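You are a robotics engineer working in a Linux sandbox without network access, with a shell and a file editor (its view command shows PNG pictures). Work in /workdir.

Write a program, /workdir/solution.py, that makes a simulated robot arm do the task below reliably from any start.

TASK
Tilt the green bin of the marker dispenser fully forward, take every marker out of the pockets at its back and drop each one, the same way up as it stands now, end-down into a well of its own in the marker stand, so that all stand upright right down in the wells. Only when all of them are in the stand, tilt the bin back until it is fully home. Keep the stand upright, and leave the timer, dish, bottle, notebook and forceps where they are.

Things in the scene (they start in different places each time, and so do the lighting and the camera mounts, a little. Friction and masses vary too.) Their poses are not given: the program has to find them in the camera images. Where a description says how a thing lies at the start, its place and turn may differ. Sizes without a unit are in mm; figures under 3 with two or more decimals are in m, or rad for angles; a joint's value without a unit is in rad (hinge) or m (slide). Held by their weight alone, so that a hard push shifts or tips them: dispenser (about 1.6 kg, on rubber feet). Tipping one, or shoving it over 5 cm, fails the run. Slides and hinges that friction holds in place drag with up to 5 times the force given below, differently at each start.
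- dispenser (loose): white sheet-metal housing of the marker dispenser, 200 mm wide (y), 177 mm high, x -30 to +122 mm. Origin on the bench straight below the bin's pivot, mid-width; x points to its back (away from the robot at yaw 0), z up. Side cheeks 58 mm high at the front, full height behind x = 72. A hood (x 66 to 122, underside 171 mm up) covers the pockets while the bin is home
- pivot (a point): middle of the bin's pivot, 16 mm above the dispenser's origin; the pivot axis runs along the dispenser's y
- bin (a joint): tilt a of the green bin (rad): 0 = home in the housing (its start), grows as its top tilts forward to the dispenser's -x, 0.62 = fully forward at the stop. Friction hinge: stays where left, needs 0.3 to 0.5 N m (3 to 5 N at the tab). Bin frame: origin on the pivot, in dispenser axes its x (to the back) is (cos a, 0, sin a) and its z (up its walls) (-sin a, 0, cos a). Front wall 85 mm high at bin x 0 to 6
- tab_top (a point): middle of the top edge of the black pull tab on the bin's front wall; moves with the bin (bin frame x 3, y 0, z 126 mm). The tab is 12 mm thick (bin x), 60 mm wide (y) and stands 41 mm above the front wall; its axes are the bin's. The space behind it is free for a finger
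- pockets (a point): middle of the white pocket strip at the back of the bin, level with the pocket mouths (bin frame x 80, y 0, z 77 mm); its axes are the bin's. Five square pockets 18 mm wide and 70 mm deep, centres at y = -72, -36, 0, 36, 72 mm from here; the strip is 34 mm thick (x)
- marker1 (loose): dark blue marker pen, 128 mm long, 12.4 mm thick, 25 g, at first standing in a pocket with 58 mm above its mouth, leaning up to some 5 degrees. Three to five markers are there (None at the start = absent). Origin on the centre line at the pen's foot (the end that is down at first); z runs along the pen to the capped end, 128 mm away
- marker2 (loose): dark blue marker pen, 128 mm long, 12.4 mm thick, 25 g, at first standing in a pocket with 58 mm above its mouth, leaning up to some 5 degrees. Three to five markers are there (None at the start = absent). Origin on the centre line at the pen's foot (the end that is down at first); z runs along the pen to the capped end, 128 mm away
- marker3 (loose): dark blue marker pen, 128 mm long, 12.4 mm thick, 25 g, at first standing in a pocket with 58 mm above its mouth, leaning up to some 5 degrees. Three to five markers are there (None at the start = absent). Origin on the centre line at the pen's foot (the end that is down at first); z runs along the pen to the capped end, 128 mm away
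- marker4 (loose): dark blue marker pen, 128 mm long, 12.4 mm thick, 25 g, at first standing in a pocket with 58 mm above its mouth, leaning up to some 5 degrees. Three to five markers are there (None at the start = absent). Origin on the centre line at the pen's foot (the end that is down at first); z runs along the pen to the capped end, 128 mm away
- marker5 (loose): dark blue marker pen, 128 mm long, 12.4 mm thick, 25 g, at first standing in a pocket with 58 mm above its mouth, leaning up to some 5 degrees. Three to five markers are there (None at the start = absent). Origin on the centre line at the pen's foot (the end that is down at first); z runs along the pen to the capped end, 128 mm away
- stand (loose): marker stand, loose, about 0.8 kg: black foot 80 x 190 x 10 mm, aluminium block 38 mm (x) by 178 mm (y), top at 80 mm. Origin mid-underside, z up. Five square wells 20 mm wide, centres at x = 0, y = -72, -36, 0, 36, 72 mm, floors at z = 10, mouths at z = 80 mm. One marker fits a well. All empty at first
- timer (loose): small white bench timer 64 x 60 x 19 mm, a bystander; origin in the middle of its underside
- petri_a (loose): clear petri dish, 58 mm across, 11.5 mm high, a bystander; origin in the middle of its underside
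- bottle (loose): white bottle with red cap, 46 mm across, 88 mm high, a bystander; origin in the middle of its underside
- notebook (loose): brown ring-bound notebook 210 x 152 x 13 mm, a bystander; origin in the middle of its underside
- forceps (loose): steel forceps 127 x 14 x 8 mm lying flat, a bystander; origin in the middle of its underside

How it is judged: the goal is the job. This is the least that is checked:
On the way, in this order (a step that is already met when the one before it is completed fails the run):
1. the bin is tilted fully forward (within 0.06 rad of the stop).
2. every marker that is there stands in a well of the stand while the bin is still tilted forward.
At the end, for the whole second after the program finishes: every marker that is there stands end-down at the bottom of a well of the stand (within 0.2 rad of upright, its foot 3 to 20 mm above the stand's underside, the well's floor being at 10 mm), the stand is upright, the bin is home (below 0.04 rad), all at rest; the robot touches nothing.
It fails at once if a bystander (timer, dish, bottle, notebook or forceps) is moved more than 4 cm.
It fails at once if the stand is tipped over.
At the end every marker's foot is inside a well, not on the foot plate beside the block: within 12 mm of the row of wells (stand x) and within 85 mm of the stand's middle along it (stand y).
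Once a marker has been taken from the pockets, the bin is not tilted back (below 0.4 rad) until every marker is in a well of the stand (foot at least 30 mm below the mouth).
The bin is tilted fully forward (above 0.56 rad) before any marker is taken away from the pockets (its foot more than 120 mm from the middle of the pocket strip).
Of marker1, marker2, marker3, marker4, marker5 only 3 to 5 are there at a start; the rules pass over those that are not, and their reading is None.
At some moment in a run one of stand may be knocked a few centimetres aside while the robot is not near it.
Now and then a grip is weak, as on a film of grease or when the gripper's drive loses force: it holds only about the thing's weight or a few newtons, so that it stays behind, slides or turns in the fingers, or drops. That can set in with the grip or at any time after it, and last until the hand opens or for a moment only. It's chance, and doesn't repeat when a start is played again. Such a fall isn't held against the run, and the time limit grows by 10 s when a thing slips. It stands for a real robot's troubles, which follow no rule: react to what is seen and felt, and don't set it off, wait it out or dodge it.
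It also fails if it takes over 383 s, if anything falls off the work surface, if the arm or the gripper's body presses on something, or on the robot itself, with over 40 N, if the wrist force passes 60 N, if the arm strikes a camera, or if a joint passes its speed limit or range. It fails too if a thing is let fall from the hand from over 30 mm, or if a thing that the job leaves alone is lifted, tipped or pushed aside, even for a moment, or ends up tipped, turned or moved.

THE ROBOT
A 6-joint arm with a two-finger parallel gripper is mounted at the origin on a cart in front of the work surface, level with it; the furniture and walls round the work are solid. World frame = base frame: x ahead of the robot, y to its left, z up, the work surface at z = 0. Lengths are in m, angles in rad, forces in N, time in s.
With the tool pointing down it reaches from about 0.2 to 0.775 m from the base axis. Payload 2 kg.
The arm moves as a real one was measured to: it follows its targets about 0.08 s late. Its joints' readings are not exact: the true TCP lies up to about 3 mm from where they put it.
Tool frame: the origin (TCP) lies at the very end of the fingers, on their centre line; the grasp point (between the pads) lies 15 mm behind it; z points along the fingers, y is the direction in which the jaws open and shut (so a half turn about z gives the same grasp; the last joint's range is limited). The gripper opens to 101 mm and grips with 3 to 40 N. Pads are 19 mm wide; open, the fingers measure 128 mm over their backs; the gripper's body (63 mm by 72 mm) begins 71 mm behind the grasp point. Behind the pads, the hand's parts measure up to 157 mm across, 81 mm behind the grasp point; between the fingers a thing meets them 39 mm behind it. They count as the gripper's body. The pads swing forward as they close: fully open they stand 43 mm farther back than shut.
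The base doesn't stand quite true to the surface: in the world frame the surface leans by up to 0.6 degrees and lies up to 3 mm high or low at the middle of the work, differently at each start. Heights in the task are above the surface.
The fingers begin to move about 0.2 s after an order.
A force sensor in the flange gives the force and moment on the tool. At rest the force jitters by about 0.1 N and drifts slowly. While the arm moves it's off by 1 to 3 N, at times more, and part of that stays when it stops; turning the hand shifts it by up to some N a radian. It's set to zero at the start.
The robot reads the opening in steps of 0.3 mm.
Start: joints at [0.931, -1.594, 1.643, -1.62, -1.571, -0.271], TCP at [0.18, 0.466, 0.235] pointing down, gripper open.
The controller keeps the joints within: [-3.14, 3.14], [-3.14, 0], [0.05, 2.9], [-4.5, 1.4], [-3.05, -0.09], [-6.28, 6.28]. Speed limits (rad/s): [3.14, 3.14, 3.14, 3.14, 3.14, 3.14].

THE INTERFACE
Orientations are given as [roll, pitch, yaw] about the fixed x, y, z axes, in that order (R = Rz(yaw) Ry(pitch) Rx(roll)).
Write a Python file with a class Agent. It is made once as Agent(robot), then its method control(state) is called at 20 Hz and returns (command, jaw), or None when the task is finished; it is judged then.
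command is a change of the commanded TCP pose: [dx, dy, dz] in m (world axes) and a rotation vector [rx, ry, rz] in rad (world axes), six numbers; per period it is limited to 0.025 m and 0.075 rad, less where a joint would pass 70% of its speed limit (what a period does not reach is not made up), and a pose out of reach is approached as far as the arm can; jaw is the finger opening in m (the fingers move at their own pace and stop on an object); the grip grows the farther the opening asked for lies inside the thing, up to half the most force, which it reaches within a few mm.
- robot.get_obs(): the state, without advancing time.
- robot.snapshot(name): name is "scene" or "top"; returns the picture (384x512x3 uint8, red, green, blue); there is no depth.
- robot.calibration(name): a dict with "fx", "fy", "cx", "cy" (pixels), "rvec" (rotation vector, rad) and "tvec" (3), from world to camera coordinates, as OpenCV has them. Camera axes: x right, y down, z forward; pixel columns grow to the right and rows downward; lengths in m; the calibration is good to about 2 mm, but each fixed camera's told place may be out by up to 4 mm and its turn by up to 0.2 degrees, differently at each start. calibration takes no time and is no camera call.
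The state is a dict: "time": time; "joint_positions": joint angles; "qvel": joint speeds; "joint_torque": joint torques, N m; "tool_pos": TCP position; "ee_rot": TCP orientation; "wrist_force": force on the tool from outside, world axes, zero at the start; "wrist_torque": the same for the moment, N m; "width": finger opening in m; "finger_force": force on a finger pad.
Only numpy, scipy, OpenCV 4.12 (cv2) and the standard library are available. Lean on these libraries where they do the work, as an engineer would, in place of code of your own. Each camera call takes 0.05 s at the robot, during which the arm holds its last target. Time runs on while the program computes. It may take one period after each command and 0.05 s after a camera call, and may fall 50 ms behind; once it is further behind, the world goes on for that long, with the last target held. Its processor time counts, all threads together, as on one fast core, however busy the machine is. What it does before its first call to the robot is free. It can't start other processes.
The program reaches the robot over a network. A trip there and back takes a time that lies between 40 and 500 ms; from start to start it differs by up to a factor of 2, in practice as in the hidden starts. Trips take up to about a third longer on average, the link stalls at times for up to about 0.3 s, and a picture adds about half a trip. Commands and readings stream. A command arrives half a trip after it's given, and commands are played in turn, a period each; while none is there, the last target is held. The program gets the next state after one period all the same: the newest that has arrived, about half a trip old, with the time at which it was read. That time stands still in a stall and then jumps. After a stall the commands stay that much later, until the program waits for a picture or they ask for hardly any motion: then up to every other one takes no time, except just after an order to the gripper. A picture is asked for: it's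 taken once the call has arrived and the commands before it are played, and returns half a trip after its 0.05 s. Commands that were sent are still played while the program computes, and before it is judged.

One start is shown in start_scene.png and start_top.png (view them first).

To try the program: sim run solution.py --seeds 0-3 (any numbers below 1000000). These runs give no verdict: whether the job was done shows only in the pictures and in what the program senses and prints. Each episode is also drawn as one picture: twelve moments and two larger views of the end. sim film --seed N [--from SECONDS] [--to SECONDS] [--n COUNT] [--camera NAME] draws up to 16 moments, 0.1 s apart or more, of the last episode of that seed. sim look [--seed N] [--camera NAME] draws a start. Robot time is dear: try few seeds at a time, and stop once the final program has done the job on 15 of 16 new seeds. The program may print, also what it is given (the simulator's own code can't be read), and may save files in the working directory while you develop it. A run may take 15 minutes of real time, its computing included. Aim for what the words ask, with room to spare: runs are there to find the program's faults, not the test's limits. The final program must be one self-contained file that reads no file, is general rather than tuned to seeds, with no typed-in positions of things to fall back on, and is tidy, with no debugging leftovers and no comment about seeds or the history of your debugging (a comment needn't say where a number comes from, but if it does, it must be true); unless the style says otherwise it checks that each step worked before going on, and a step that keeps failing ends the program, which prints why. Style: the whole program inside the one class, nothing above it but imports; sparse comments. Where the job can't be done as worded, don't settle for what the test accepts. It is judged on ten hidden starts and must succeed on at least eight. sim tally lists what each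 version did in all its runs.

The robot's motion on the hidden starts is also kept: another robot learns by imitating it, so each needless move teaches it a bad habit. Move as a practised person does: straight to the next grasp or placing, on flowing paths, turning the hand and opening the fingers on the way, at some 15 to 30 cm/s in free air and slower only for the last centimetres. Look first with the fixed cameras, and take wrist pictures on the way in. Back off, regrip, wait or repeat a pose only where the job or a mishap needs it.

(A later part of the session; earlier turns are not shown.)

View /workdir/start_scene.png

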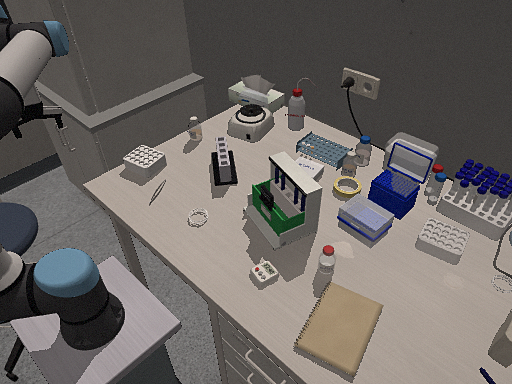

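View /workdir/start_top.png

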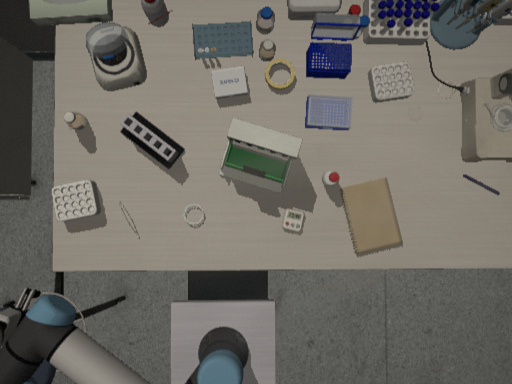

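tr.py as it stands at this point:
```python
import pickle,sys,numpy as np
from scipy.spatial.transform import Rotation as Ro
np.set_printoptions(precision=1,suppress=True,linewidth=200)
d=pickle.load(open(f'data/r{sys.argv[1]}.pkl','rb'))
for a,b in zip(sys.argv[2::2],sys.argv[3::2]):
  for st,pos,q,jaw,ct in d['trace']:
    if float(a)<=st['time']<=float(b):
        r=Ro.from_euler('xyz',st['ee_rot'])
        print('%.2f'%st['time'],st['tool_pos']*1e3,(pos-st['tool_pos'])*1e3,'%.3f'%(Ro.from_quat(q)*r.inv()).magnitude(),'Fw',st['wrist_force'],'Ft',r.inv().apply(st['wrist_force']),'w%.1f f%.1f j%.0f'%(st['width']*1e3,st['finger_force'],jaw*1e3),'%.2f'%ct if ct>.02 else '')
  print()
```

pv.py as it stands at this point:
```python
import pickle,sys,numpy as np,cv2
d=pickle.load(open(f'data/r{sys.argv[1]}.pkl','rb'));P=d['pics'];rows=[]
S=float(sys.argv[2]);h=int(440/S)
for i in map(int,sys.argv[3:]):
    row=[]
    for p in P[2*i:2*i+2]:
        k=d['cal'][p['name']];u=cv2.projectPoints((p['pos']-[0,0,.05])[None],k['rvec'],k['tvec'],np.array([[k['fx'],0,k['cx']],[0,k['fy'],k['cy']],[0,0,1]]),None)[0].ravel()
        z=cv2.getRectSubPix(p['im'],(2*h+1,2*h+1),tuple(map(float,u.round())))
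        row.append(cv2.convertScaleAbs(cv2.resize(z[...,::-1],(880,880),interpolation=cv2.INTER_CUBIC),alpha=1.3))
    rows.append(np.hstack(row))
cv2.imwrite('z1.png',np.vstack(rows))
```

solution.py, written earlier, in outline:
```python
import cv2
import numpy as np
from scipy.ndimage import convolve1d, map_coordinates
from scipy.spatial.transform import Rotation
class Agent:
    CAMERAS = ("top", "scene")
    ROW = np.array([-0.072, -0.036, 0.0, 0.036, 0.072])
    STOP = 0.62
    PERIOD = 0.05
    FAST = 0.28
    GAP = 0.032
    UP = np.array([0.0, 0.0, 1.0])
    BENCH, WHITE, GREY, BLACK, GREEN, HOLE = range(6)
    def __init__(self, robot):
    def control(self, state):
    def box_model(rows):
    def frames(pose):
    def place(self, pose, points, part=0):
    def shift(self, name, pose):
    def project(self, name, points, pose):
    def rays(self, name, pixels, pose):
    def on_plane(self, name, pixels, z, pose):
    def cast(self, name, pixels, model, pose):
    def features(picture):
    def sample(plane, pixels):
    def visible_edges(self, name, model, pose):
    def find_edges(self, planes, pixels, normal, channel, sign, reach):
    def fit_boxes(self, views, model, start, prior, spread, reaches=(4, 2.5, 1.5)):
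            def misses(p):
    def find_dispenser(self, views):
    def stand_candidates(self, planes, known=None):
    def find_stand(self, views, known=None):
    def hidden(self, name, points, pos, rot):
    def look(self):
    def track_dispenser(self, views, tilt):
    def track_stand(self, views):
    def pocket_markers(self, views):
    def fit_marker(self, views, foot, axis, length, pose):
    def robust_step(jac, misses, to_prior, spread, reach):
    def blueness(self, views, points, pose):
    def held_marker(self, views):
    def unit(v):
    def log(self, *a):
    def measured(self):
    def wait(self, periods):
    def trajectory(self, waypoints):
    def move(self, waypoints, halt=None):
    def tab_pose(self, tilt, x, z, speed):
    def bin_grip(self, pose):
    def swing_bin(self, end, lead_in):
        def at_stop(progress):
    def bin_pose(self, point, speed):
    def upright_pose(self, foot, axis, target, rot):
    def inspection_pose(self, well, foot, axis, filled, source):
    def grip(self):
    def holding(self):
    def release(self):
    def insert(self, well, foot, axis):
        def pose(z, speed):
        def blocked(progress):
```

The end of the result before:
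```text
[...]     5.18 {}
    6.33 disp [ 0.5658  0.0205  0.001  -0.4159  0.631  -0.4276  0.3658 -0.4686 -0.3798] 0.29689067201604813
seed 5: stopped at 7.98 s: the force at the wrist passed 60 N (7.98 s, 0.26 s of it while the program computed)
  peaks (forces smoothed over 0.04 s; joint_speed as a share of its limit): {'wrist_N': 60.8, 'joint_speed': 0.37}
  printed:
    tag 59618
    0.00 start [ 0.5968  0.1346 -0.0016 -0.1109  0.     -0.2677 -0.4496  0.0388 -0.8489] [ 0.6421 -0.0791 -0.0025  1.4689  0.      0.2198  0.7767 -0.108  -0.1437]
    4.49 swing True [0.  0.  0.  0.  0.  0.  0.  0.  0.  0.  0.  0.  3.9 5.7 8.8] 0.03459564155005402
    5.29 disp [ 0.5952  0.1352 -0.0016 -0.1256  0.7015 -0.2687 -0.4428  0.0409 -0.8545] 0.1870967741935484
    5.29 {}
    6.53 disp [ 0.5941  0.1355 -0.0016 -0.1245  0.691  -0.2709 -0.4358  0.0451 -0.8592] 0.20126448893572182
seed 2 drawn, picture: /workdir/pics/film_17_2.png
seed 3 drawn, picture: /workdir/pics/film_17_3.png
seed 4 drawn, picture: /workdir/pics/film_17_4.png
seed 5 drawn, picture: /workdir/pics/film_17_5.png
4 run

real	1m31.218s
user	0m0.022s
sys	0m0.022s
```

```bash
cd /workdir; python3 -c "
import pickle
for t in ('48314','72785'): print(len(pickle.load(open(f'data/r{t}.pkl','rb'))['trace']))"; python3 tr.py 48314 2.6 4.6; python3 tr.py 72785 3 6.3 | awk 'NR%2'; python3 pv.py 72785 7 1 4
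```

View /workdir/pics/film_17_2.png

View /workdir/z1.png

```text
165
500
2.61 [464.2 163.9 218.9] [ 29.9 -11.9 -59.7] 0.025 Fw [-0.3 -0.4 -0.3] Ft [-0.3 -0.4  0.2] w32.1 f0.0 j32 
2.63 [468.2 160.3 216.8] [ 27.4  -8.1 -66.2] 0.019 Fw [ 0.9 -0.9  0. ] Ft [-1.1  0.8  0.1] w32.1 f0.0 j32 
2.70 [477.4 153.8 207.7] [ 18.7  -1.5 -64.1] 0.008 Fw [ 0.1 -0.5 -0.2] Ft [-0.6  0.   0.2] w32.1 f0.0 j32 
2.76 [483.7 151.5 195.8] [ 12.6   0.9 -58.4] 0.003 Fw [-0.1 -0.3  1.5] Ft [-0.3  0.1 -1.5] w32.1 f0.0 j32 
2.81 [487.8 151.1 183.8] [  8.3   1.2 -52.3] 0.002 Fw [-0.1 -0.4 -0.3] Ft [-0.4 -0.3  0.3] w32.1 f0.0 j32 
2.86 [491.  151.4 172. ] [  4.5   0.8 -45.5] 0.001 Fw [-0.1 -0.5 -0.5] Ft [-0.5 -0.3  0.5] w32.1 f0.0 j32 
2.92 [493.7 151.8 159.7] [  0.4   0.1 -37.1] 0.001 Fw [-0.8  0.5 -1.6] Ft [ 0.6 -0.9  1.5] w32.1 f0.0 j32 
2.96 [494.9 152.  152.3] [ -3.3  -0.5 -32. ] 0.005 Fw [ 0.2 -0.2 -1.2] Ft [-0.2 -0.   1.2] w32.1 f0.0 j32 
3.00 [495.6 152.2 146. ] [ -7.2  -1.1 -26.8] 0.013 Fw [-1.  -0.1 -1.1] Ft [ 0.  -1.1  0.9] w32.1 f0.0 j32 
3.06 [496.1 152.3 138.4] [-11.4  -1.8 -19.7] 0.027 Fw [-1.1 -0.3 -0.6] Ft [-0.1 -1.2  0.4] w32.1 f0.0 j32 
3.09 [496.1 152.3 134.4] [-15.3  -2.4 -16.2] 0.048 Fw [-1.8 -0.3 -0.8] Ft [-0.  -1.9  0.5] w32.1 f0.0 j32 
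3.14 [495.6 152.1 129.1] [-18.8  -2.9 -11.4] 0.073 Fw [-0.8  0.2 -0.5] Ft [ 0.3 -0.8  0.4] w32.1 f0.0 j32 
3.20 [494.2 151.9 124.1] [-21.3  -3.4  -7.1] 0.100 Fw [ 0.1  0.2 -0.7] Ft [0.1 0.1 0.7] w32.1 f0.0 j32 
3.25 [492.2 151.6 121.2] [-23.1  -3.6  -5. ] 0.125 Fw [ 0.4 -0.3 -1.2] Ft [-0.4  0.2  1.2] w32.1 f0.0 j32 
3.31 [488.8 151.1 119.4] [-23.5  -3.7  -4.2] 0.145 Fw [ 0.3 -0.3 -0.2] Ft [-0.4  0.2  0.2] w32.1 f0.0 j32 
3.35 [486.3 150.7 119. ] [-24.9  -3.9  -4.9] 0.160 Fw [10.2  1.4 -4.5] Ft [-0.2  9.3  6.2] w32.1 f4.6 j32 
3.40 [482.7 150.1 118.7] [-25.   -3.9  -5.8] 0.169 Fw [ 6.4  0.7 -2. ] Ft [-0.3  5.9  3.2] w32.1 f3.3 j32 
3.46 [478.3 149.4 118.2] [-24.3  -3.8  -6.7] 0.169 Fw [ 6.2  1.4 -1.1] Ft [0.4 6.  2.4] w32.1 f3.3 j32 
3.50 [475.1 148.8 117.8] [-24.7  -3.8  -7.9] 0.175 Fw [6.6 0.7 0.3] Ft [-0.4  6.5  1.3] w32.1 f3.6 j32 
3.53 [472.6 148.5 117.4] [-25.8  -4.   -9.2] 0.184 Fw [6.9 1.8 1.8] Ft [0.7 7.4 0.1] w32.1 f4.0 j32 
3.60 [467.9 147.7 116.7] [-24.6  -3.8 -10.2] 0.174 Fw [8.2 1.8 5.7] Ft [ 0.5  9.7 -2.9] w32.1 f5.2 j32 
3.63 [465.6 147.3 116.3] [-25.7  -3.9 -11.8] 0.182 Fw [10.   1.3  7.1] Ft [-0.2 11.8 -3.6] w32.1 f6.1 j32 
3.70 [461.2 146.5 115.5] [-24.4  -3.7 -12.9] 0.168 Fw [11.   2.3 14.2] Ft [ 0.5 15.5 -9.3] w32.4 f7.9 j32 
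3.76 [457.5 145.9 114.9] [-23.4  -3.5 -13.9] 0.155 Fw [10.7  2.8 22.9] Ft [  1.1  19.  -16.9] w32.4 f9.6 j32 
3.82 [454.  145.3 114.2] [-21.9  -3.2 -14.6] 0.137 Fw [10.7  3.4 31.9] Ft [  1.7  23.4 -24.3] w32.4 f11.2 j32 
3.87 [450.8 144.8 113.2] [-18.9  -2.7 -13.6] 0.109 Fw [ 8.5  2.8 28.7] Ft [  1.4  20.6 -21.8] w32.7 f10.6 j32 
3.91 [447.7 144.2 111.5] [-16.3  -2.2 -11.5] 0.093 Fw [ 8.   2.8 28.3] Ft [  1.5  20.5 -21.2] w32.7 f10.2 j32 
3.95 [444.6 143.7 109.7] [-14.8  -1.9  -8.1] 0.082 Fw [ 6.9  1.9 27.3] Ft [  0.8  19.4 -20.4] w32.7 f9.8 j32 
4.01 [440.6 143.1 107.3] [-13.4  -1.7  -2.1] 0.066 Fw [ 5.7  0.4 25.9] Ft [ -0.5  18.1 -19.4] w32.7 f9.2 j32 
4.06 [437.5 142.6 105.3] [-13.9  -1.8   5.6] 0.056 Fw [ 4.5 -0.1 24.8] Ft [ -0.9  16.9 -18.7] w32.7 f8.7 j32 
4.11 [435.3 142.3 103.6] [-15.   -2.   14.7] 0.048 Fw [ 3.1 -0.1 22.2] Ft [ -0.6  14.6 -17.1] w32.7 f8.2 j32 
4.15 [434.4 142.1 103.2] [-16.2  -2.2  23.8] 0.044 Fw [ 4.6  0.5 20.6] Ft [ -0.2  15.1 -14.8] w32.7 f7.9 j32 
4.21 [433.2 142.  103.3] [-15.2  -2.1  32.5] 0.036 Fw [ 8.1  1.4 11.3] Ft [ 0.1 13.  -4.9] w32.4 f6.2 j32 
4.27 [430.4 141.6 103.7] [-10.8  -1.5  40.1] 0.028 Fw [ 9.9  1.7 -3.5] Ft [0.1 6.4 8.5] w32.1 f3.1 j32 
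4.31 [427.5 141.3 105.5] [-5.5 -0.8 45.1] 0.022 Fw [ 4.7  0.4 -2.8] Ft [-0.3  2.3  4.9] w32.1 f1.7 j32 
4.36 [424.1 140.8 110.3] [-0.2 -0.  44.8] 0.012 Fw [ 3.5 -0.6 -2.1] Ft [-1.2  1.5  3.7] w32.1 f1.3 j32 
4.41 [420.9 140.4 117.1] [ 4.2  0.7 40.5] 0.006 Fw [-0.9  0.4 -1.7] Ft [ 0.5 -1.6  1. ] w32.1 f0.0 j32 
4.46 [418.9 140.  125.2] [ 6.6  1.  33.3] 0.002 Fw [-2.2 -0.2 -0.6] Ft [ 0.2 -2.1 -0.8] w32.1 f0.0 j32 
4.50 [418.6 140.  132.6] [ 7.   1.1 26.1] 0.001 Fw [-1.9  0.2 -0.7] Ft [ 0.5 -1.9 -0.5] w32.1 f0.0 j32 
4.56 [419.9 140.1 142.3] [ 5.7  0.9 16.4] 0.001 Fw [-1.4  0.6 -0.5] Ft [ 0.8 -1.3 -0.3] w32.1 f0.0 j32 

3.03 [415.   -5.6 224.9] [ 33.1 -67.   -1.5] 0.019 Fw [ 0.2 -0.1  0.7] Ft [ 0.   0.3 -0.7] w32.1 f0.0 j32 
3.13 [427.4 -30.7 224.3] [ 33.1 -67.   -1.5] 0.019 Fw [0.2 0.3 0.9] Ft [ 0.4  0.2 -0.9] w32.1 f0.0 j32 
3.22 [437.8 -51.6 223.9] [ 34.9 -69.9  -3.1] 0.020 Fw [-0.2 -1.2 -0.2] Ft [-1.2  0.2  0.3] w32.1 f0.0 j32 
3.32 [450.2 -76.7 223.4] [ 33.2 -61.4 -12.9] 0.017 Fw [ 0.5 -0.6  0.3] Ft [-0.4  0.7 -0.2] w32.1 f0.0 j32 
3.43 [ 464.7 -105.7  222.5] [ 27.4 -38.9 -33.6] 0.010 Fw [-0.6  0.8  0.7] Ft [ 0.6 -0.7 -0.8] w32.1 f0.0 j32 
3.53 [ 476.6 -127.4  218. ] [ 21.9 -19.2 -52.7] 0.004 Fw [ 1.3 -0.3  1.8] Ft [ 0.1  1.5 -1.6] w32.1 f0.0 j32 
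3.63 [ 486.7 -140.6  203.5] [ 14.7  -6.9 -55.5] 0.001 Fw [-0.2 -1.2  1.8] Ft [-1.2  0.4 -1.7] w32.1 f0.0 j32 
3.73 [ 494.5 -145.4  180.8] [  7.2  -2.1 -45.4] 0.001 Fw [-0.3 -1.   0.3] Ft [-1.1  0.  -0.3] w32.1 f0.0 j32 
3.83 [ 499.1 -146.9  160.8] [  1.2  -0.3 -35.3] 0.001 Fw [ 0.2  0.1 -0. ] Ft [0.2 0.2 0.1] w32.1 f0.0 j32 
3.92 [ 501.3 -147.4  144.7] [ -5.5   1.6 -24.1] 0.007 Fw [0.4 0.4 0.7] Ft [ 0.5  0.4 -0.7] w32.1 f0.0 j32 
4.02 [ 501.4 -147.5  133.5] [-12.8   3.7 -14.2] 0.036 Fw [ 0.3 -0.2 -0.7] Ft [-0.1  0.2  0.8] w32.1 f0.0 j32 
4.12 [ 499.4 -146.9  124.6] [-18.5   5.3  -6.3] 0.086 Fw [ 0.2 -0.7  0.4] Ft [-0.7  0.5 -0.4] w32.1 f0.0 j32 
4.23 [ 493.4 -145.2  120.1] [-19.9   5.8  -3.5] 0.127 Fw [ 3.9 -1.3 -0.8] Ft [-0.2  3.9  1.5] w32.1 f3.1 j32 
4.33 [ 486.9 -143.4  119.5] [-20.8   6.1  -5.1] 0.143 Fw [ 8.9 -2.3 -0.2] Ft [0.3 9.  2.1] w32.1 f3.6 j32 
4.43 [ 479.5 -141.3  118.5] [-20.6   6.1  -7. ] 0.146 Fw [ 8.2 -2.4  3.5] Ft [-0.   9.2 -1.2] w32.1 f4.6 j32 
4.53 [ 472.6 -139.5  117.5] [-20.6   6.2  -9.3] 0.144 Fw [ 9.6 -3.  10.7] Ft [-0.2 12.8 -7. ] w32.4 f6.6 j32 
4.63 [ 466.2 -137.8  116.4] [-20.9   6.4 -12.1] 0.140 Fw [10.9 -1.8 23.6] Ft [  1.2  18.9 -18. ] w32.4 f9.2 j32 
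4.73 [ 460.  -136.2  115. ] [-19.8   6.3 -14. ] 0.124 Fw [11.1 -1.1 30.9] Ft [  1.9  23.  -23.4] w32.4 f10.0 j32 
4.83 [ 452.5 -134.2  111.2] [-15.    5.1 -12.1] 0.094 Fw [ 7.3 -1.3 27.2] Ft [  0.7  19.3 -20.5] w32.4 f9.2 j32 
4.93 [ 445.8 -132.3  106.9] [-9.6  3.5 -8.9] 0.055 Fw [ 3.6 -1.7 24.2] Ft [ -0.7  15.9 -18.7] w32.4 f8.4 j32 
5.03 [ 441.1 -130.9  103.6] [-6.   2.4 -6.5] 0.030 Fw [ 2.3 -1.3 21.7] Ft [ -0.7  13.9 -16.8] w32.4 f7.7 j32 
5.12 [ 439.  -130.3  102. ] [-5.   2.1 -5.9] 0.023 Fw [ 2.9 -1.7 22.1] Ft [ -0.9  15.1 -16.5] w32.4 f7.5 j32 
5.22 [ 437.8 -129.9  101. ] [-4.9  2.1 -5.8] 0.021 Fw [ 2.5 -1.3 22.3] Ft [ -0.6  15.  -16.7] w32.4 f7.4 j32 
5.32 [ 436.7 -129.6  100.1] [-4.9  2.1 -5.9] 0.022 Fw [ 2.7 -0.9 21.7] Ft [ -0.2  14.9 -16.1] w32.4 f7.3 j32 
5.43 [ 435.4 -129.2   98.9] [-4.7  2.  -5.6] 0.021 Fw [ 1.9 -0.7 22.3] Ft [ -0.2  14.7 -16.9] w32.4 f7.2 j32 
5.53 [ 434.2 -128.8   97.9] [-4.6  2.  -5.6] 0.021 Fw [ 1.3 -0.9 21.7] Ft [ -0.5  14.1 -16.5] w32.4 f7.1 j32 
5.62 [ 433.2 -128.5   97. ] [-4.7  2.  -5.6] 0.022 Fw [ 1.7 -1.  21.6] Ft [ -0.6  14.5 -16.1] w32.4 f7.0 j32 
5.72 [ 432.  -128.2   96. ] [-4.4  1.9 -5.3] 0.019 Fw [ 1.9 -1.2 21.6] Ft [ -0.7  14.9 -15.8] w32.4 f6.9 j32 
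5.83 [ 430.7 -127.8   94.9] [-3.5  1.6 -4.5] 0.012 Fw [ 1.2 -0.8 21.3] Ft [ -0.5  14.3 -15.8] w32.4 f6.8 j32 
5.93 [ 429.6 -127.5   93.9] [-2.4  1.3 -3.6] 0.004 Fw [ 0.4 -1.1 20.3] Ft [ -1.   13.3 -15.4] w32.4 f6.7 j32 
6.03 [ 428.9 -127.3   93.2] [-1.2  0.9 -2.3] 0.008 Fw [ 0.5 -0.2 20.4] Ft [ -0.1  13.3 -15.5] w32.4 f6.6 j32 
6.12 [ 428.7 -127.2   93.1] [1.5 0.2 0.9] 0.027 Fw [ 0.4 -0.3 21.2] Ft [ -0.2  13.9 -16.1] w32.4 f6.7 j32 
6.23 [ 428.7 -127.2   93. ] [ 3.3 -0.4  8.6] 0.051 Fw [ 0.8 -0.7 18.4] Ft [ -0.5  12.4 -13.6] w32.4 f6.1 j32 

Traceback (most recent call last):
  File "/workdir/pv.py", line 10, in <module>
    rows.append(np.hstack(row))
                ~~~~~~~~~^^^^^
ValueError: need at least one array to concatenate
```

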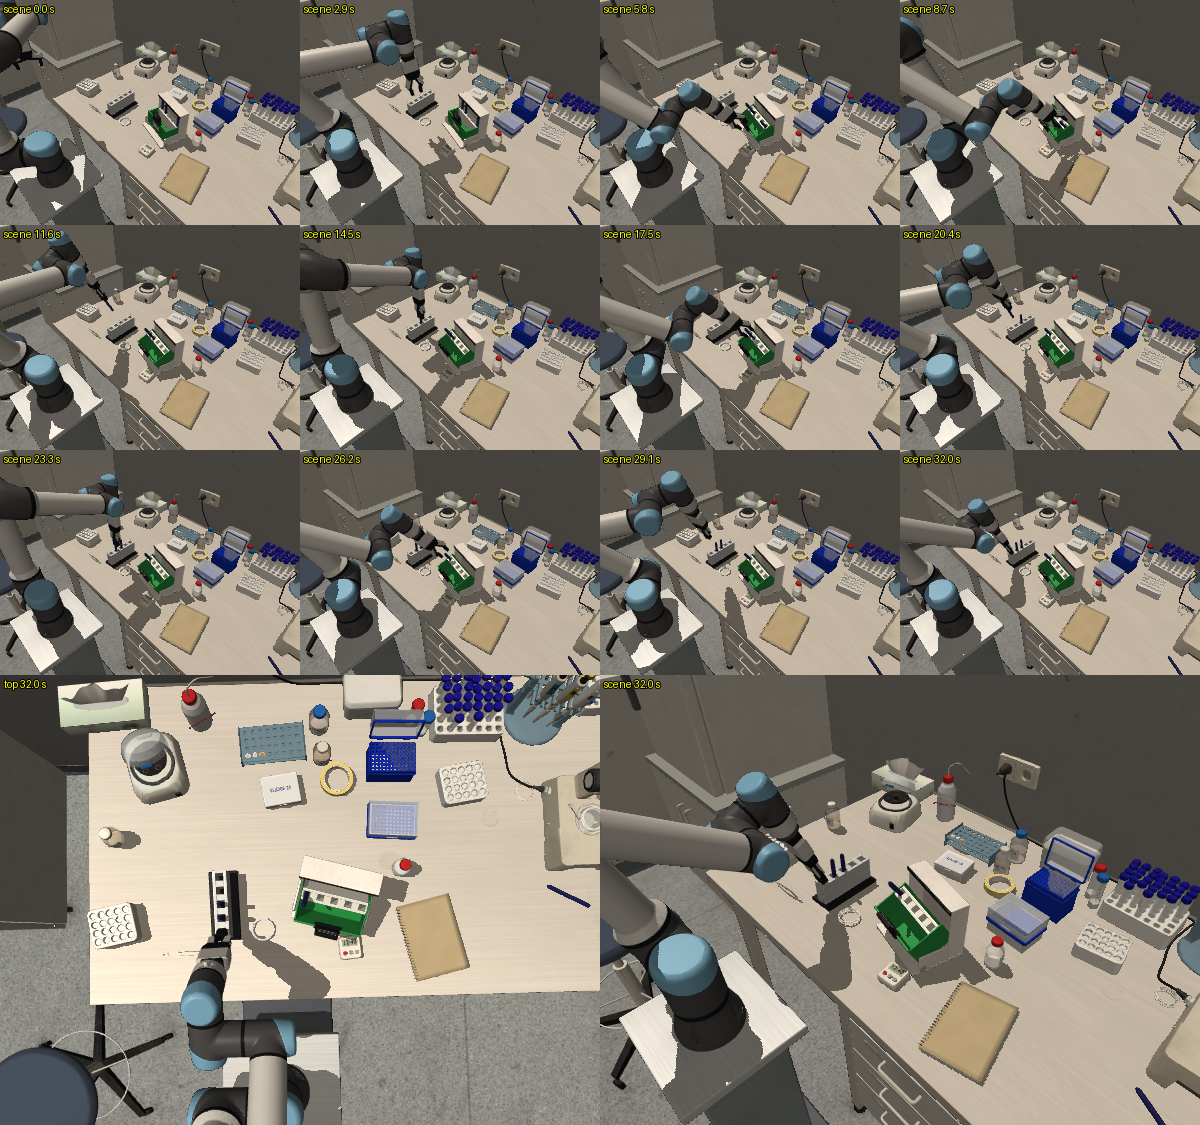

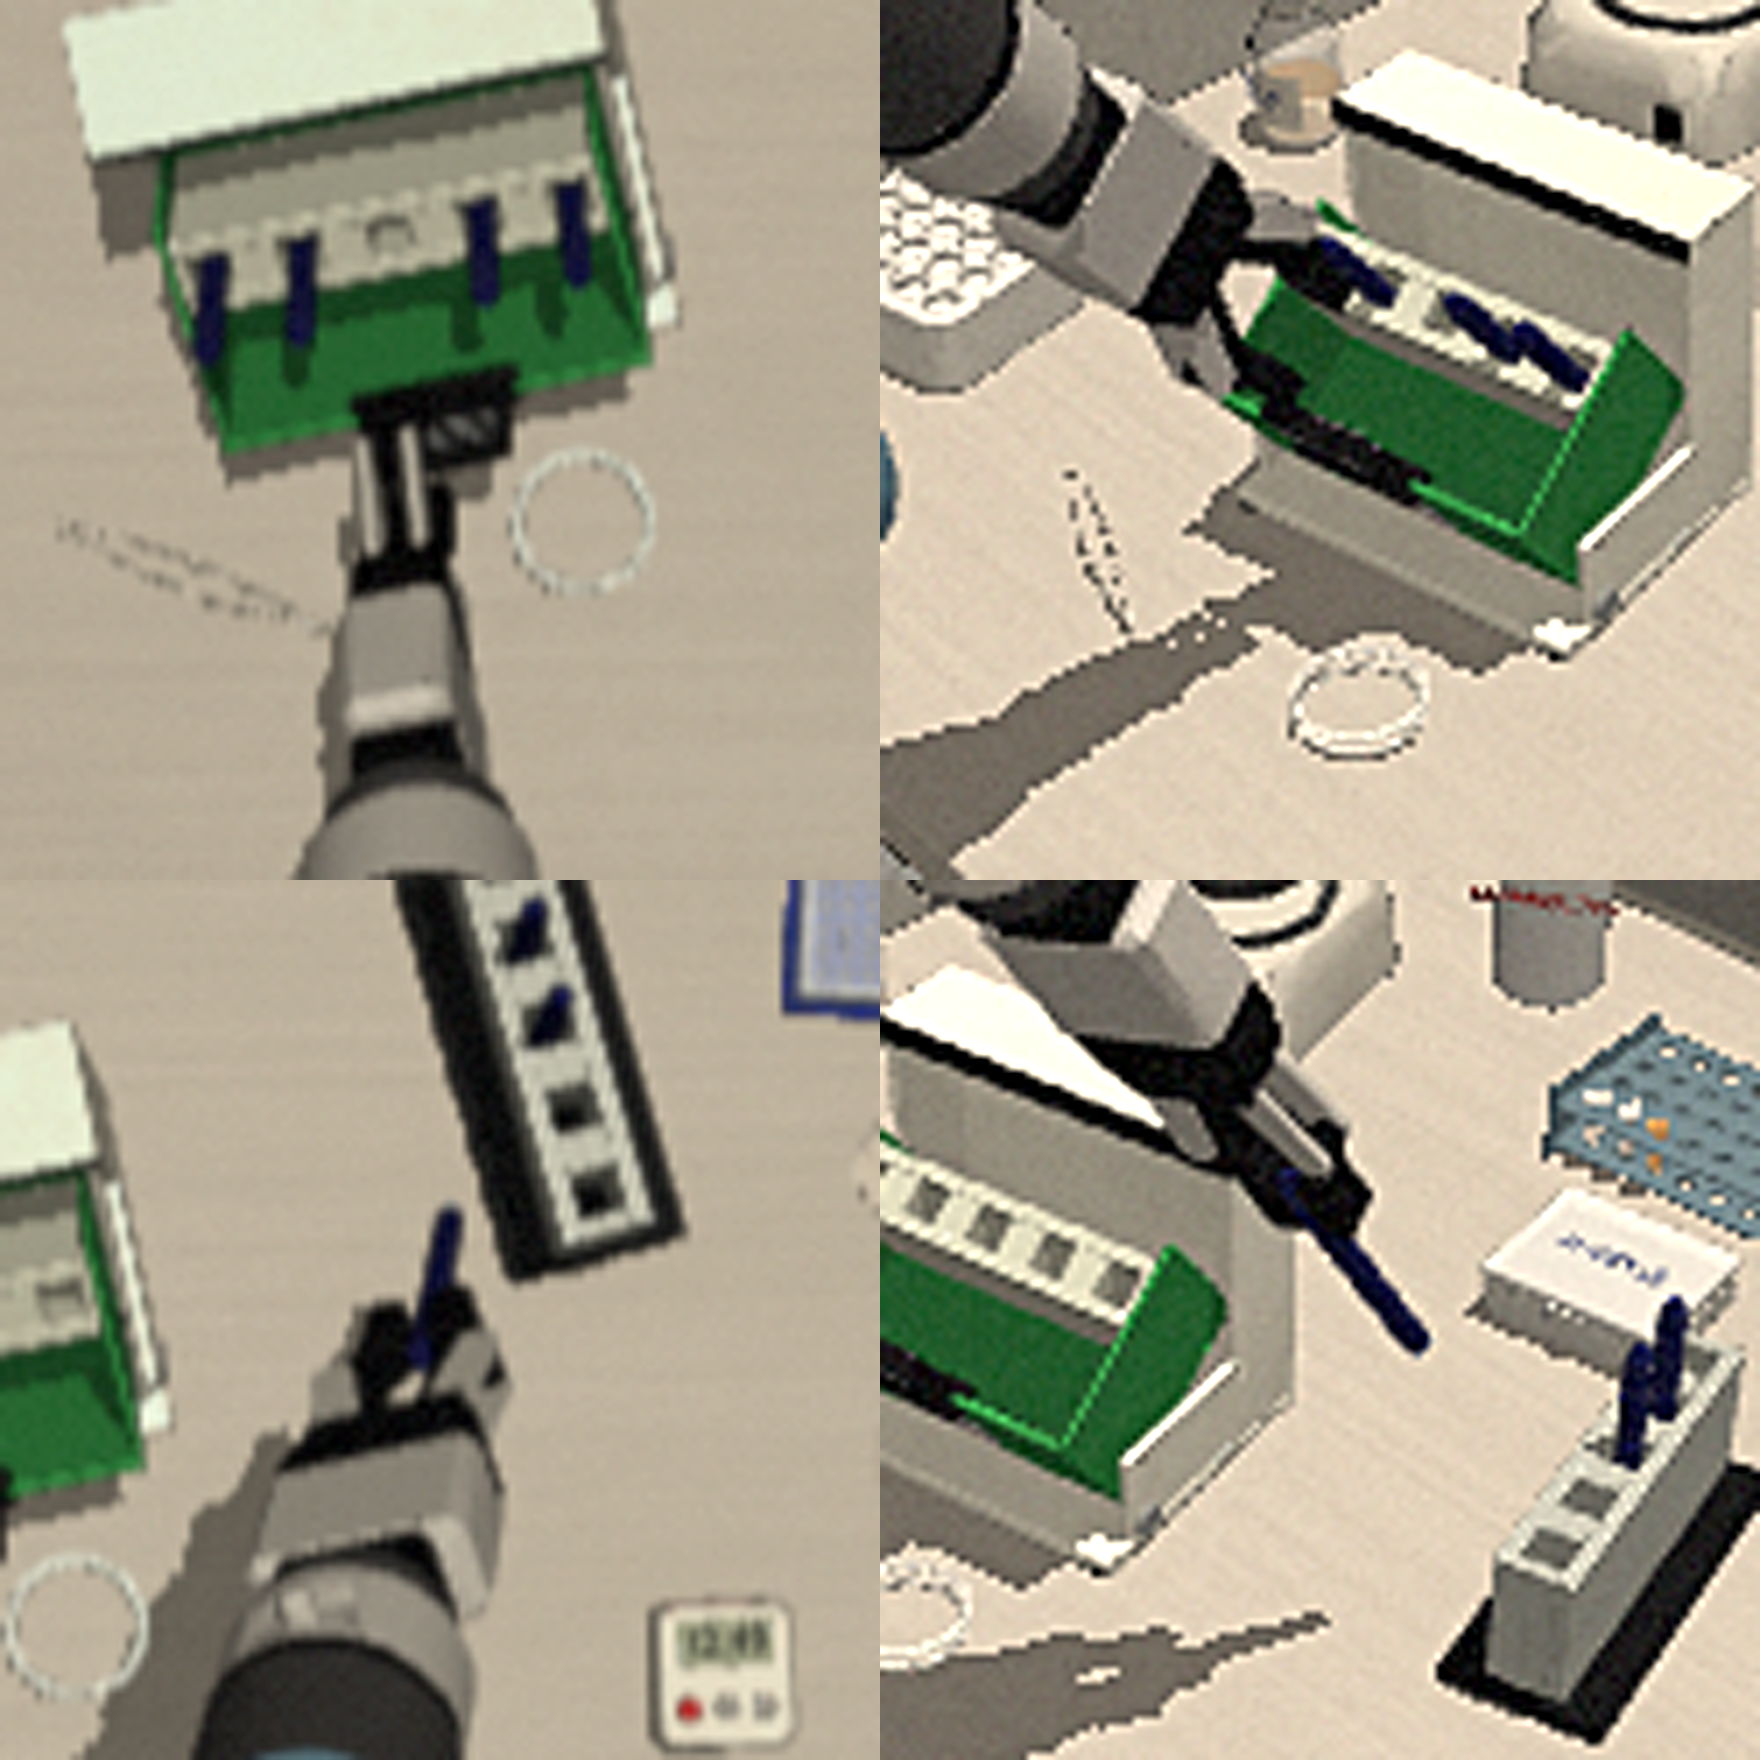

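```bash
cd /workdir; sim film --seed 2 --from 4.1 --to 6.8 --n 12 --camera scene; cat > rp.py <<'E'
import pickle,sys,numpy as np,cv2,time
from scipy.spatial.transform import Rotation as Ro
from solution import Agent
np.set_printoptions(precision=4,suppress=True,linewidth=200)
class R:
    def __init__(s,c):s.c=c
    def calibration(s,n):return s.c[n]
def load(tag):
    d=pickle.load(open(f'data/r{tag}.pkl','rb'));A=Agent(R(d['cal']));return A,d
def at(A,d,i):
    P=d['pics'][2*i:2*i+2];p=P[0];A.pos=p['pos'];A.rot=Ro.from_quat(p['quat']);A.stand=p['stand'].copy();A.dispenser=p['disp'].copy()
    return {p['name']:A.features(p['im']) for p in P}
E
python3 - <<'E'
from rp import *
for t in ('06823','72785','48314','60519','59618'):
    A,d=load(t)
    V=at(A,d,1);p0=A.dispenser.copy();best=[]
    for a in np.arange(0,.7,.08):
      for dx in (0,-.01,-.02):
        s=p0.copy();s[4]=a;s[0]+=dx
        best.append(A.fit_boxes(V,A.dispenser_model,s,s,np.array([0.02, 0.02, 1e-4, 0.05, 0.2, 0.05, 0.05, 0.05, 0.05])))
    p,q=max(best,key=lambda b:b[1]);print(t,(p-p0)[:4],p[4],q)
E
python3 tr.py 60519 3.3 5.2;python3 tr.py 59618 3.5 5.2; python3 tr.py 48314 6.5 9.3 | awk 'NR%2'
```

```text
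picture: /workdir/pics/part_0_2.png
06823 [-0.0034 -0.0004 -0.     -0.0008] 0.6395755934575545 0.9096509240246407
72785 [-0.0254  0.007  -0.      0.0052] 0.5108990808030218 0.933982683982684
48314 [-0.0337 -0.0056 -0.      0.0029] 0.33295858317344723 0.9567099567099567
60519 [-0.0229  0.01   -0.     -0.001 ] 0.4230776979964285 0.7669491525423728
59618 [-0.0307  0.0029 -0.      0.003 ] 0.37042740613456604 0.7336244541484717
3.33 [568.   19.7 184.6] [  6.1  -2.7 -50.1] 0.000 Fw [ 1.5 -0.5  0.5] Ft [ 0.2  1.7 -0.3] w32.1 f0.0 j32 
3.38 [571.   18.2 171.5] [  2.1  -0.8 -41.3] 0.001 Fw [ 1.8  1.1 -0.5] Ft [1.7 1.1 0.7] w32.1 f0.0 j32 
3.43 [572.7  17.4 161.8] [ -1.5   0.8 -34.6] 0.003 Fw [ 1.8 -0.2 -0.8] Ft [0.5 1.6 1. ] w32.1 f0.0 j32 
3.48 [573.7  17.  153.7] [ -5.3   2.4 -28.2] 0.008 Fw [ 0.9  1.1 -0.8] Ft [1.4 0.2 0.9] w32.1 f0.0 j32 
3.53 [574.2  16.8 146.9] [ -9.    4.  -22.1] 0.020 Fw [0.3 0.9 0.1] Ft [ 1.  -0.1 -0.1] w32.1 f0.0 j32 
3.58 [574.3  16.8 140.8] [-12.7   5.6 -16.5] 0.038 Fw [0.7 0.9 0.4] Ft [ 1.1  0.3 -0.4] w32.1 f0.0 j32 
3.63 [573.9  17.  135.5] [-15.9   7.  -11.6] 0.062 Fw [ 0.8  1.1 -0.8] Ft [1.3 0.2 0.8] w32.1 f0.0 j32 
3.68 [572.9  17.4 131. ] [-18.5   8.2  -7.8] 0.089 Fw [ 0.3  0.1 -0.6] Ft [0.2 0.2 0.6] w32.1 f0.0 j32 
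3.73 [571.5  18.  128.3] [-20.7   9.2  -5.8] 0.115 Fw [ 1.3 -0.2  0.6] Ft [ 0.3  1.4 -0.4] w32.1 f0.0 j32 
3.77 [569.6  18.8 126.4] [-22.4   9.9  -4.9] 0.140 Fw [ 1.2  0.7 -0.6] Ft [1.1 0.7 0.7] w32.1 f0.0 j32 
3.83 [566.8  20.  125.7] [-23.1  10.3  -5.3] 0.150 Fw [11.  -4.2  2.1] Ft [ 0.6 11.9 -0. ] w32.1 f5.4 j32 
3.88 [563.6  21.4 125.4] [-23.4  10.4  -6.1] 0.160 Fw [ 9.2 -3.8  2.3] Ft [ 0.2 10.2 -0.4] w32.1 f5.1 j32 
3.93 [560.1  22.9 125.1] [-23.4  10.4  -7.1] 0.166 Fw [ 9.4 -3.9  4.3] Ft [ 0.2 10.9 -2.1] w32.1 f5.2 j32 
3.97 [557.8  24.  124.8] [-24.4  10.8  -8.3] 0.176 Fw [ 9.5 -4.6  4.2] Ft [-0.4 11.2 -1.7] w32.1 f5.4 j32 
3.97 [557.8  24.  124.8] [-27.8  12.2 -10. ] 0.204 Fw [ 9.5 -4.6  4.2] Ft [-0.4 11.2 -1.7] w32.1 f5.4 j32 
3.97 [557.8  24.  124.8] [-31.1  13.7 -11.7] 0.232 Fw [ 9.5 -4.6  4.2] Ft [-0.4 11.2 -1.7] w32.1 f5.4 j32 
3.97 [557.8  24.  124.8] [-34.3  15.1 -13.6] 0.260 Fw [ 9.5 -4.6  4.2] Ft [-0.4 11.2 -1.7] w32.1 f5.4 j32 
4.18 [543.9  30.2 122.8] [-23.5  10.2 -13.6] 0.169 Fw [ 6.7 -5.8 21.7] Ft [ -2.6  15.4 -17.5] w32.4 f8.8 j32 
4.23 [542.9  30.7 122.8] [-25.2  10.9 -15.4] 0.185 Fw [ 8.6 -5.3 19.7] Ft [ -1.4  16.3 -15. ] w32.4 f8.4 j32 
4.28 [542.7  30.8 122.9] [-27.1  11.7 -16.9] 0.201 Fw [11.6 -5.8 17.1] Ft [ -0.7  18.2 -11.4] w32.4 f8.0 j32 
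4.33 [541.6  31.2 122.5] [-27.5  11.9 -17.7] 0.199 Fw [10.7 -4.9 21.3] Ft [ -0.1  18.8 -15.5] w32.4 f8.8 j32 
4.38 [539.1  32.3 121.8] [-25.1  10.9 -16.9] 0.175 Fw [ 7.9 -5.1 29.1] Ft [ -1.5  20.  -23.1] w32.4 f10.1 j32 
4.43 [535.9  33.8 120.6] [-22.5   9.6 -15. ] 0.153 Fw [ 8.2 -5.2 26.7] Ft [ -1.4  19.9 -20.3] w32.4 f9.6 j32 
4.48 [532.3  35.5 118.8] [-20.2   8.6 -11.1] 0.136 Fw [ 6.3 -3.4 23.1] Ft [ -0.5  16.6 -17.5] w32.4 f8.8 j32 
4.53 [528.8  37.1 116.6] [-19.1   8.   -5.1] 0.120 Fw [ 6.1 -2.3 22.4] Ft [  0.4  16.1 -16.8] w32.4 f8.4 j32 
4.57 [526.5  38.1 115.3] [-20.    8.3   2.4] 0.111 Fw [ 4.9 -1.2 22.1] Ft [  0.9  15.  -17. ] w32.4 f8.2 j32 
4.63 [522.3  40.  112.5] [-18.7   7.7  12.9] 0.083 Fw [ 4.8 -1.5 21.1] Ft [  0.6  15.1 -15.6] w32.4 f7.7 j32 
4.68 [519.5  41.2 110.6] [-17.7   7.3  23.5] 0.063 Fw [ 3.9 -1.6 19.2] Ft [  0.1  13.7 -14.1] w32.4 f7.4 j32 
4.73 [517.4  42.1 109. ] [-15.4   6.3  33.8] 0.047 Fw [ 3.1 -0.8 19.4] Ft [  0.6  13.1 -14.6] w32.4 f7.1 j32 
4.78 [516.3  42.6 108.2] [-12.6   5.1  42.7] 0.040 Fw [ 3.  -0.9 18.2] Ft [  0.4  12.6 -13.5] w32.4 f6.9 j32 
4.83 [515.5  42.9 108.2] [-9.7  3.8 49.1] 0.034 Fw [ 7.2 -1.2 11.2] Ft [ 1.8 12.1 -5.4] w32.4 f5.9 j32 
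4.88 [514.   43.5 108.5] [-6.4  2.5 53.1] 0.029 Fw [11.3 -2.2 -2.9] Ft [2.5 7.7 8.7] w32.1 f4.1 j32 
4.93 [511.3  44.2 109.9] [-2.8  1.3 53.8] 0.023 Fw [ 5.4 -1.6 -3.9] Ft [0.7 2.4 6.4] w32.1 f2.1 j32 
4.98 [508.5  45.3 114.1] [ 0.4  0.1 50.4] 0.014 Fw [ 4.3 -1.5 -3.7] Ft [0.3 1.7 5.6] w32.1 f1.8 j32 
5.03 [505.5  46.7 120.3] [ 3.5 -1.3 44.3] 0.007 Fw [-1.   1.2 -2.8] Ft [ 0.7 -2.8  1.5] w32.1 f0.0 j32 
5.08 [503.1  47.9 128. ] [ 5.8 -2.5 36.6] 0.004 Fw [-0.7  3.  -2.2] Ft [ 2.4 -2.8  0.8] w32.1 f0.0 j32 
5.13 [502.3  48.4 136.7] [ 6.6 -3.  27.9] 0.001 Fw [-0.9  2.  -1.6] Ft [ 1.4 -2.2  0.4] w32.1 f0.0 j32 
5.18 [503.   48.1 145.2] [ 5.6 -2.6 19.7] 0.000 Fw [-0.6  1.  -1.2] Ft [ 0.7 -1.4  0.5] w32.1 f0.0 j32 0.58

3.54 [595.4 134.7 171.6] [  2.2  -0.2 -45.6] 0.001 Fw [-0.2 -1.1 -0.8] Ft [-1.1 -0.2  0.7] w32.1 f0.0 j32 
3.59 [597.5 134.4 161.5] [ -2.3   0.4 -37.8] 0.004 Fw [-1.7 -0.  -1. ] Ft [-0.2 -1.8  0.7] w32.1 f0.0 j32 
3.65 [598.9 134.3 151.7] [ -7.1   0.9 -29.2] 0.013 Fw [-0.8  0.6 -1.6] Ft [ 0.5 -1.1  1.5] w32.1 f0.0 j32 
3.68 [599.3 134.3 147. ] [-11.3   1.3 -25. ] 0.027 Fw [-0.5  0.1 -0.2] Ft [ 0.1 -0.5  0.1] w32.1 f0.0 j32 
3.68 [599.3 134.3 147. ] [-15.2   1.8 -25.4] 0.048 Fw [-0.5  0.1 -0.2] Ft [ 0.1 -0.5  0.1] w32.1 f0.0 j32 
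3.79 [599.3 134.3 134.2] [-19.1   2.2 -13.1] 0.073 Fw [ 0.2 -1.2 -0.5] Ft [-1.2  0.2  0.6] w32.1 f0.0 j32 
3.84 [598.4 134.4 129.4] [-22.2   2.5  -9. ] 0.101 Fw [-0.7 -1.  -0.8] Ft [-1.1 -0.7  0.7] w32.1 f0.0 j32 
3.89 [596.8 134.5 125.8] [-24.4   2.8  -6.3] 0.127 Fw [-0.6  0.3 -1.2] Ft [ 0.3 -0.8  1.1] w32.1 f0.0 j32 
3.93 [595.  134.7 124. ] [-26.5   3.   -5.4] 0.152 Fw [-0.5 -1.3 -0.2] Ft [-1.4 -0.3  0.1] w32.1 f0.0 j32 
3.99 [591.9 135.1 122.7] [-27.2   3.1  -5.2] 0.170 Fw [12.4 -0.9 -0.8] Ft [ 0.5 12.1  2.8] w32.1 f5.6 j32 
4.04 [589.  135.3 122.5] [-28.    3.3  -6.2] 0.181 Fw [ 8.2 -2.2  0.7] Ft [-1.3  8.4  0.9] w32.1 f3.6 j32 
4.09 [585.3 135.7 122.1] [-28.    3.3  -7.3] 0.189 Fw [ 7.6 -1.5 -0. ] Ft [-0.7  7.5  1.6] w32.1 f3.9 j32 
4.14 [581.4 136.2 121.7] [-27.8   3.3  -8.5] 0.192 Fw [ 7.  -1.7  0.2] Ft [-0.9  7.   1.4] w32.1 f4.2 j32 
4.19 [577.6 136.6 121.3] [-27.6   3.2  -9.7] 0.192 Fw [ 7.8 -1.6  3. ] Ft [-0.7  8.5 -0.9] w32.1 f4.8 j32 
4.24 [574.  137.  120.8] [-27.5   3.2 -11. ] 0.192 Fw [10.3 -1.4  5.2] Ft [-0.2 11.5 -2.1] w32.1 f5.7 j32 
4.29 [570.4 137.5 120.2] [-27.4   3.1 -12.4] 0.190 Fw [ 9.6 -2.   8.5] Ft [-1.  11.9 -5. ] w32.4 f6.7 j32 
4.34 [567.  137.9 119.7] [-27.2   3.1 -13.7] 0.187 Fw [10.8 -1.7 14.7] Ft [ -0.5  15.2 -10.2] w32.4 f7.8 j32 
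4.39 [563.8 138.2 119.3] [-26.6   3.  -15. ] 0.179 Fw [ 9.9 -2.6 19.9] Ft [ -1.5  16.7 -14.8] w32.4 f8.8 j32 
4.44 [560.6 138.6 118.8] [-25.5   2.9 -15.8] 0.166 Fw [ 8.8 -1.9 25.4] Ft [ -0.9  18.2 -19.9] w32.4 f9.9 j32 
4.49 [557.5 138.9 118.1] [-22.5   2.6 -15.1] 0.138 Fw [ 7.  -2.9 31.8] Ft [ -2.1  19.9 -25.8] w32.4 f11.1 j32 
4.54 [554.3 139.3 117.2] [-19.9   2.2 -13.8] 0.114 Fw [ 6.7 -3.4 29.6] Ft [ -2.6  19.4 -23.4] w32.7 f10.5 j32 
4.59 [550.4 139.8 115.1] [-17.5   1.9 -10.1] 0.099 Fw [ 5.8 -3.  27. ] Ft [ -2.3  18.  -21. ] w32.7 f9.9 j32 
4.64 [546.7 140.3 112.8] [-16.5   1.7  -4.3] 0.086 Fw [ 4.7 -1.1 25.3] Ft [ -0.6  16.6 -19.6] w32.7 f9.4 j32 
4.67 [544.3 140.6 111.4] [-17.7   1.8   2.8] 0.081 Fw [ 3.6 -1.3 24. ] Ft [ -0.9  15.3 -18.8] w32.7 f9.0 j32 
4.74 [540.3 141.1 108.7] [-17.    1.7  13. ] 0.059 Fw [ 2.  -0.2 23.5] Ft [  0.   14.1 -18.9] w32.7 f8.5 j32 
4.77 [539.  141.2 107.8] [-17.9   1.8  22.5] 0.053 Fw [-0.2 -1.1 21.1] Ft [ -1.   11.3 -17.8] w32.7 f8.1 j32 
4.84 [537.2 141.4 106.8] [-16.2   1.6  32.3] 0.042 Fw [ 2.3 -0.4 17.8] Ft [ -0.1  11.7 -13.6] w32.7 f7.4 j32 
4.89 [536.1 141.5 106.9] [-13.5   1.3  40.3] 0.035 Fw [5.5 0.2 7.1] Ft [ 0.8  8.5 -2.8] w32.4 f5.8 j32 
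4.94 [533.6 141.7 107.3] [-8.6  0.9 46.6] 0.028 Fw [ 8.1 -0.5 -5.3] Ft [0.4 3.8 8.9] w32.1 f3.5 j32 
4.98 [530.7 141.8 108.9] [-3.7  0.6 49.5] 0.021 Fw [ 2.4 -0.8 -4.5] Ft [-0.5 -0.5  5.2] w32.1 f1.9 j32 
5.04 [526.6 142.2 114.7] [ 1.5  0.  46.3] 0.011 Fw [ 1.1  0.5 -4.2] Ft [ 0.6 -1.6  4. ] w32.1 f1.0 j32 
5.09 [523.5 142.7 121.7] [ 5.1 -0.5 40.2] 0.005 Fw [-3.3  0.7 -3.2] Ft [ 0.4 -4.6  0.7] w32.1 f0.0 j32 
5.13 [521.8 143.  128.5] [ 6.8 -0.8 33.6] 0.003 Fw [-2.7 -0.2 -2. ] Ft [-0.5 -3.4  0.1] w32.1 f0.0 j32 
5.19 [521.7 143.  138.7] [ 7.  -0.8 23.4] 0.001 Fw [-2.8  0.1 -1.7] Ft [-0.2 -3.2 -0.3] w32.1 f0.0 j32 

6.51 [410.4 137.4 179.1] [  6.6   0.9 -26.9] 0.007 Fw [-0.5  0.4 -0.4] Ft [ 0.4 -0.5  0. ] w32.1 f0.0 j32 
6.61 [410.9 137.5 177.6] [ 12.7   1.8 -45.9] 0.011 Fw [-0.6  0.6  1.2] Ft [ 0.7  0.2 -1.3] w32.1 f0.0 j32 
6.71 [413.6 137.7 168.3] [ 16.9   2.6 -49.9] 0.008 Fw [-1.5  0.8  1.2] Ft [ 1.1 -0.4 -1.7] w32.1 f0.0 j32 
6.81 [418.3 138.4 150. ] [ 19.2   3.2 -41.1] 0.005 Fw [-0.9  0.2  0.4] Ft [ 0.3 -0.5 -0.8] w32.1 f0.0 j32 
6.90 [423.8 139.2 132.4] [ 20.6   3.5 -28.6] 0.001 Fw [-0.8  0.  -1.3] Ft [ 0.2 -1.4  0.6] w32.1 f0.0 j32 
7.00 [430.5 140.3 118.6] [ 20.6   3.5 -13.7] 0.013 Fw [-0.6 -0.1 -0.1] Ft [-0.  -0.5 -0.3] w32.1 f0.0 j32 
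7.11 [438.  141.6 108.6] [19.9  3.4 -0. ] 0.052 Fw [-0.5  0.1 -0.8] Ft [ 0.2 -0.9  0.4] w32.1 f0.0 j32 
7.21 [444.1 142.7 103.7] [21.   3.6  8.1] 0.103 Fw [-12.1  -1.6   4.7] Ft [  0.5  -7.1 -11. ] w32.1 f4.4 j32 
7.30 [449.6 143.7 103.8] [22.8  3.8 10.7] 0.144 Fw [-7.8 -1.2 -3.5] Ft [ 0.2 -8.5 -1.7] w32.1 f3.2 j32 
7.42 [457.7 145.  107.6] [22.4  3.8  9. ] 0.157 Fw [-8.  -1.1 -2.2] Ft [ 0.3 -8.  -2.5] w32.1 f3.3 j32 
7.51 [463.9 145.9 111.1] [23.9  4.1  7.1] 0.175 Fw [-3.2 -0.8 -0.4] Ft [-0.3 -3.1 -1.4] w32.1 f2.2 j32 
7.61 [468.  146.8 112.1] [27.6  4.6  7.1] 0.190 Fw [-9.6 -1.3 -1. ] Ft [ 0.3 -9.  -3.7] w32.1 f3.7 j32 
7.71 [475.7 148.  114.9] [27.6  4.7  4.7] 0.192 Fw [-8.2 -1.6 -0.3] Ft [-0.2 -7.7 -3.3] w32.1 f3.4 j32 
7.81 [483.4 149.3 116.9] [25.8  4.4  2.7] 0.178 Fw [-8.  -2.9 -0.2] Ft [-1.5 -7.8 -3. ] w32.1 f3.2 j32 
7.91 [491.1 150.7 118.2] [21.1  3.6  1.3] 0.144 Fw [-7.9 -1.4 -0.1] Ft [-0.1 -7.6 -2.5] w32.1 f3.1 j32 
8.00 [498.3 151.9 118.9] [15.5  2.6  0.4] 0.104 Fw [-7.6 -1.3 -0.4] Ft [-0.  -7.5 -1.8] w32.1 f3.0 j32 
8.11 [505.9 153.1 119.2] [ 9.4  1.6 -0.1] 0.062 Fw [-5.9 -1.5  0.5] Ft [-0.5 -5.8 -1.8] w32.1 f2.8 j32 
8.20 [510.1 153.8 119.1] [ 6.6  1.1 -0.2] 0.043 Fw [-6.4 -1.6 -0.8] Ft [-0.5 -6.6 -0.5] w32.1 f2.7 j32 
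8.30 [512.4 154.2 118.9] [ 5.8  1.  -0.2] 0.037 Fw [-7.3 -1.3  1.5] Ft [-0.  -7.1 -2.8] w32.1 f3.0 j32 
8.42 [514.  154.5 118.8] [ 5.6  0.9 -0.3] 0.034 Fw [-7.6 -1.8  0.7] Ft [-0.5 -7.6 -2. ] w32.1 f3.1 j32 
8.50 [515.3 154.8 118.7] [ 5.8  1.  -0.3] 0.036 Fw [-7.7 -1.3  0.9] Ft [-0.  -7.6 -2.1] w32.1 f3.0 j32 
8.61 [516.8 155.  118.5] [ 5.7  0.9 -0.3] 0.035 Fw [-7.1 -1.2  0.6] Ft [ 0.  -7.  -1.6] w32.1 f3.0 j32 
8.70 [518.2 155.3 118.3] [ 5.8  1.  -0.4] 0.036 Fw [-7.6 -1.1  1.1] Ft [ 0.2 -7.4 -2.2] w32.1 f3.0 j32 
8.81 [519.8 155.5 118.1] [ 5.3  0.9 -0.3] 0.032 Fw [-7.4 -1.5  1.2] Ft [-0.2 -7.4 -2.1] w32.1 f3.0 j32 
8.91 [521.2 155.8 117.9] [ 4.3  0.7 -0.2] 0.025 Fw [-7.7 -1.3  0.9] Ft [ 0.  -7.7 -1.8] w32.1 f3.0 j32 
9.01 [522.7 156.  117.8] [2.9 0.5 0. ] 0.015 Fw [-7.  -1.4  0.9] Ft [-0.2 -7.  -1.6] w32.1 f3.0 j32 
9.08 [523.7 156.2 117.6] [1.1 0.2 0.3] 0.004 Fw [-7.1 -0.5  0.8] Ft [ 0.7 -6.9 -1.5] w32.1 f3.0 j32 
9.22 [524.8 156.4 117.5] [-3.8 -0.7  1.6] 0.021 Fw [-7.7 -1.1  1.1] Ft [ 0.2 -7.7 -1.8] w32.1 f3.0 j32
```

View /workdir/pics/part_0_2.png

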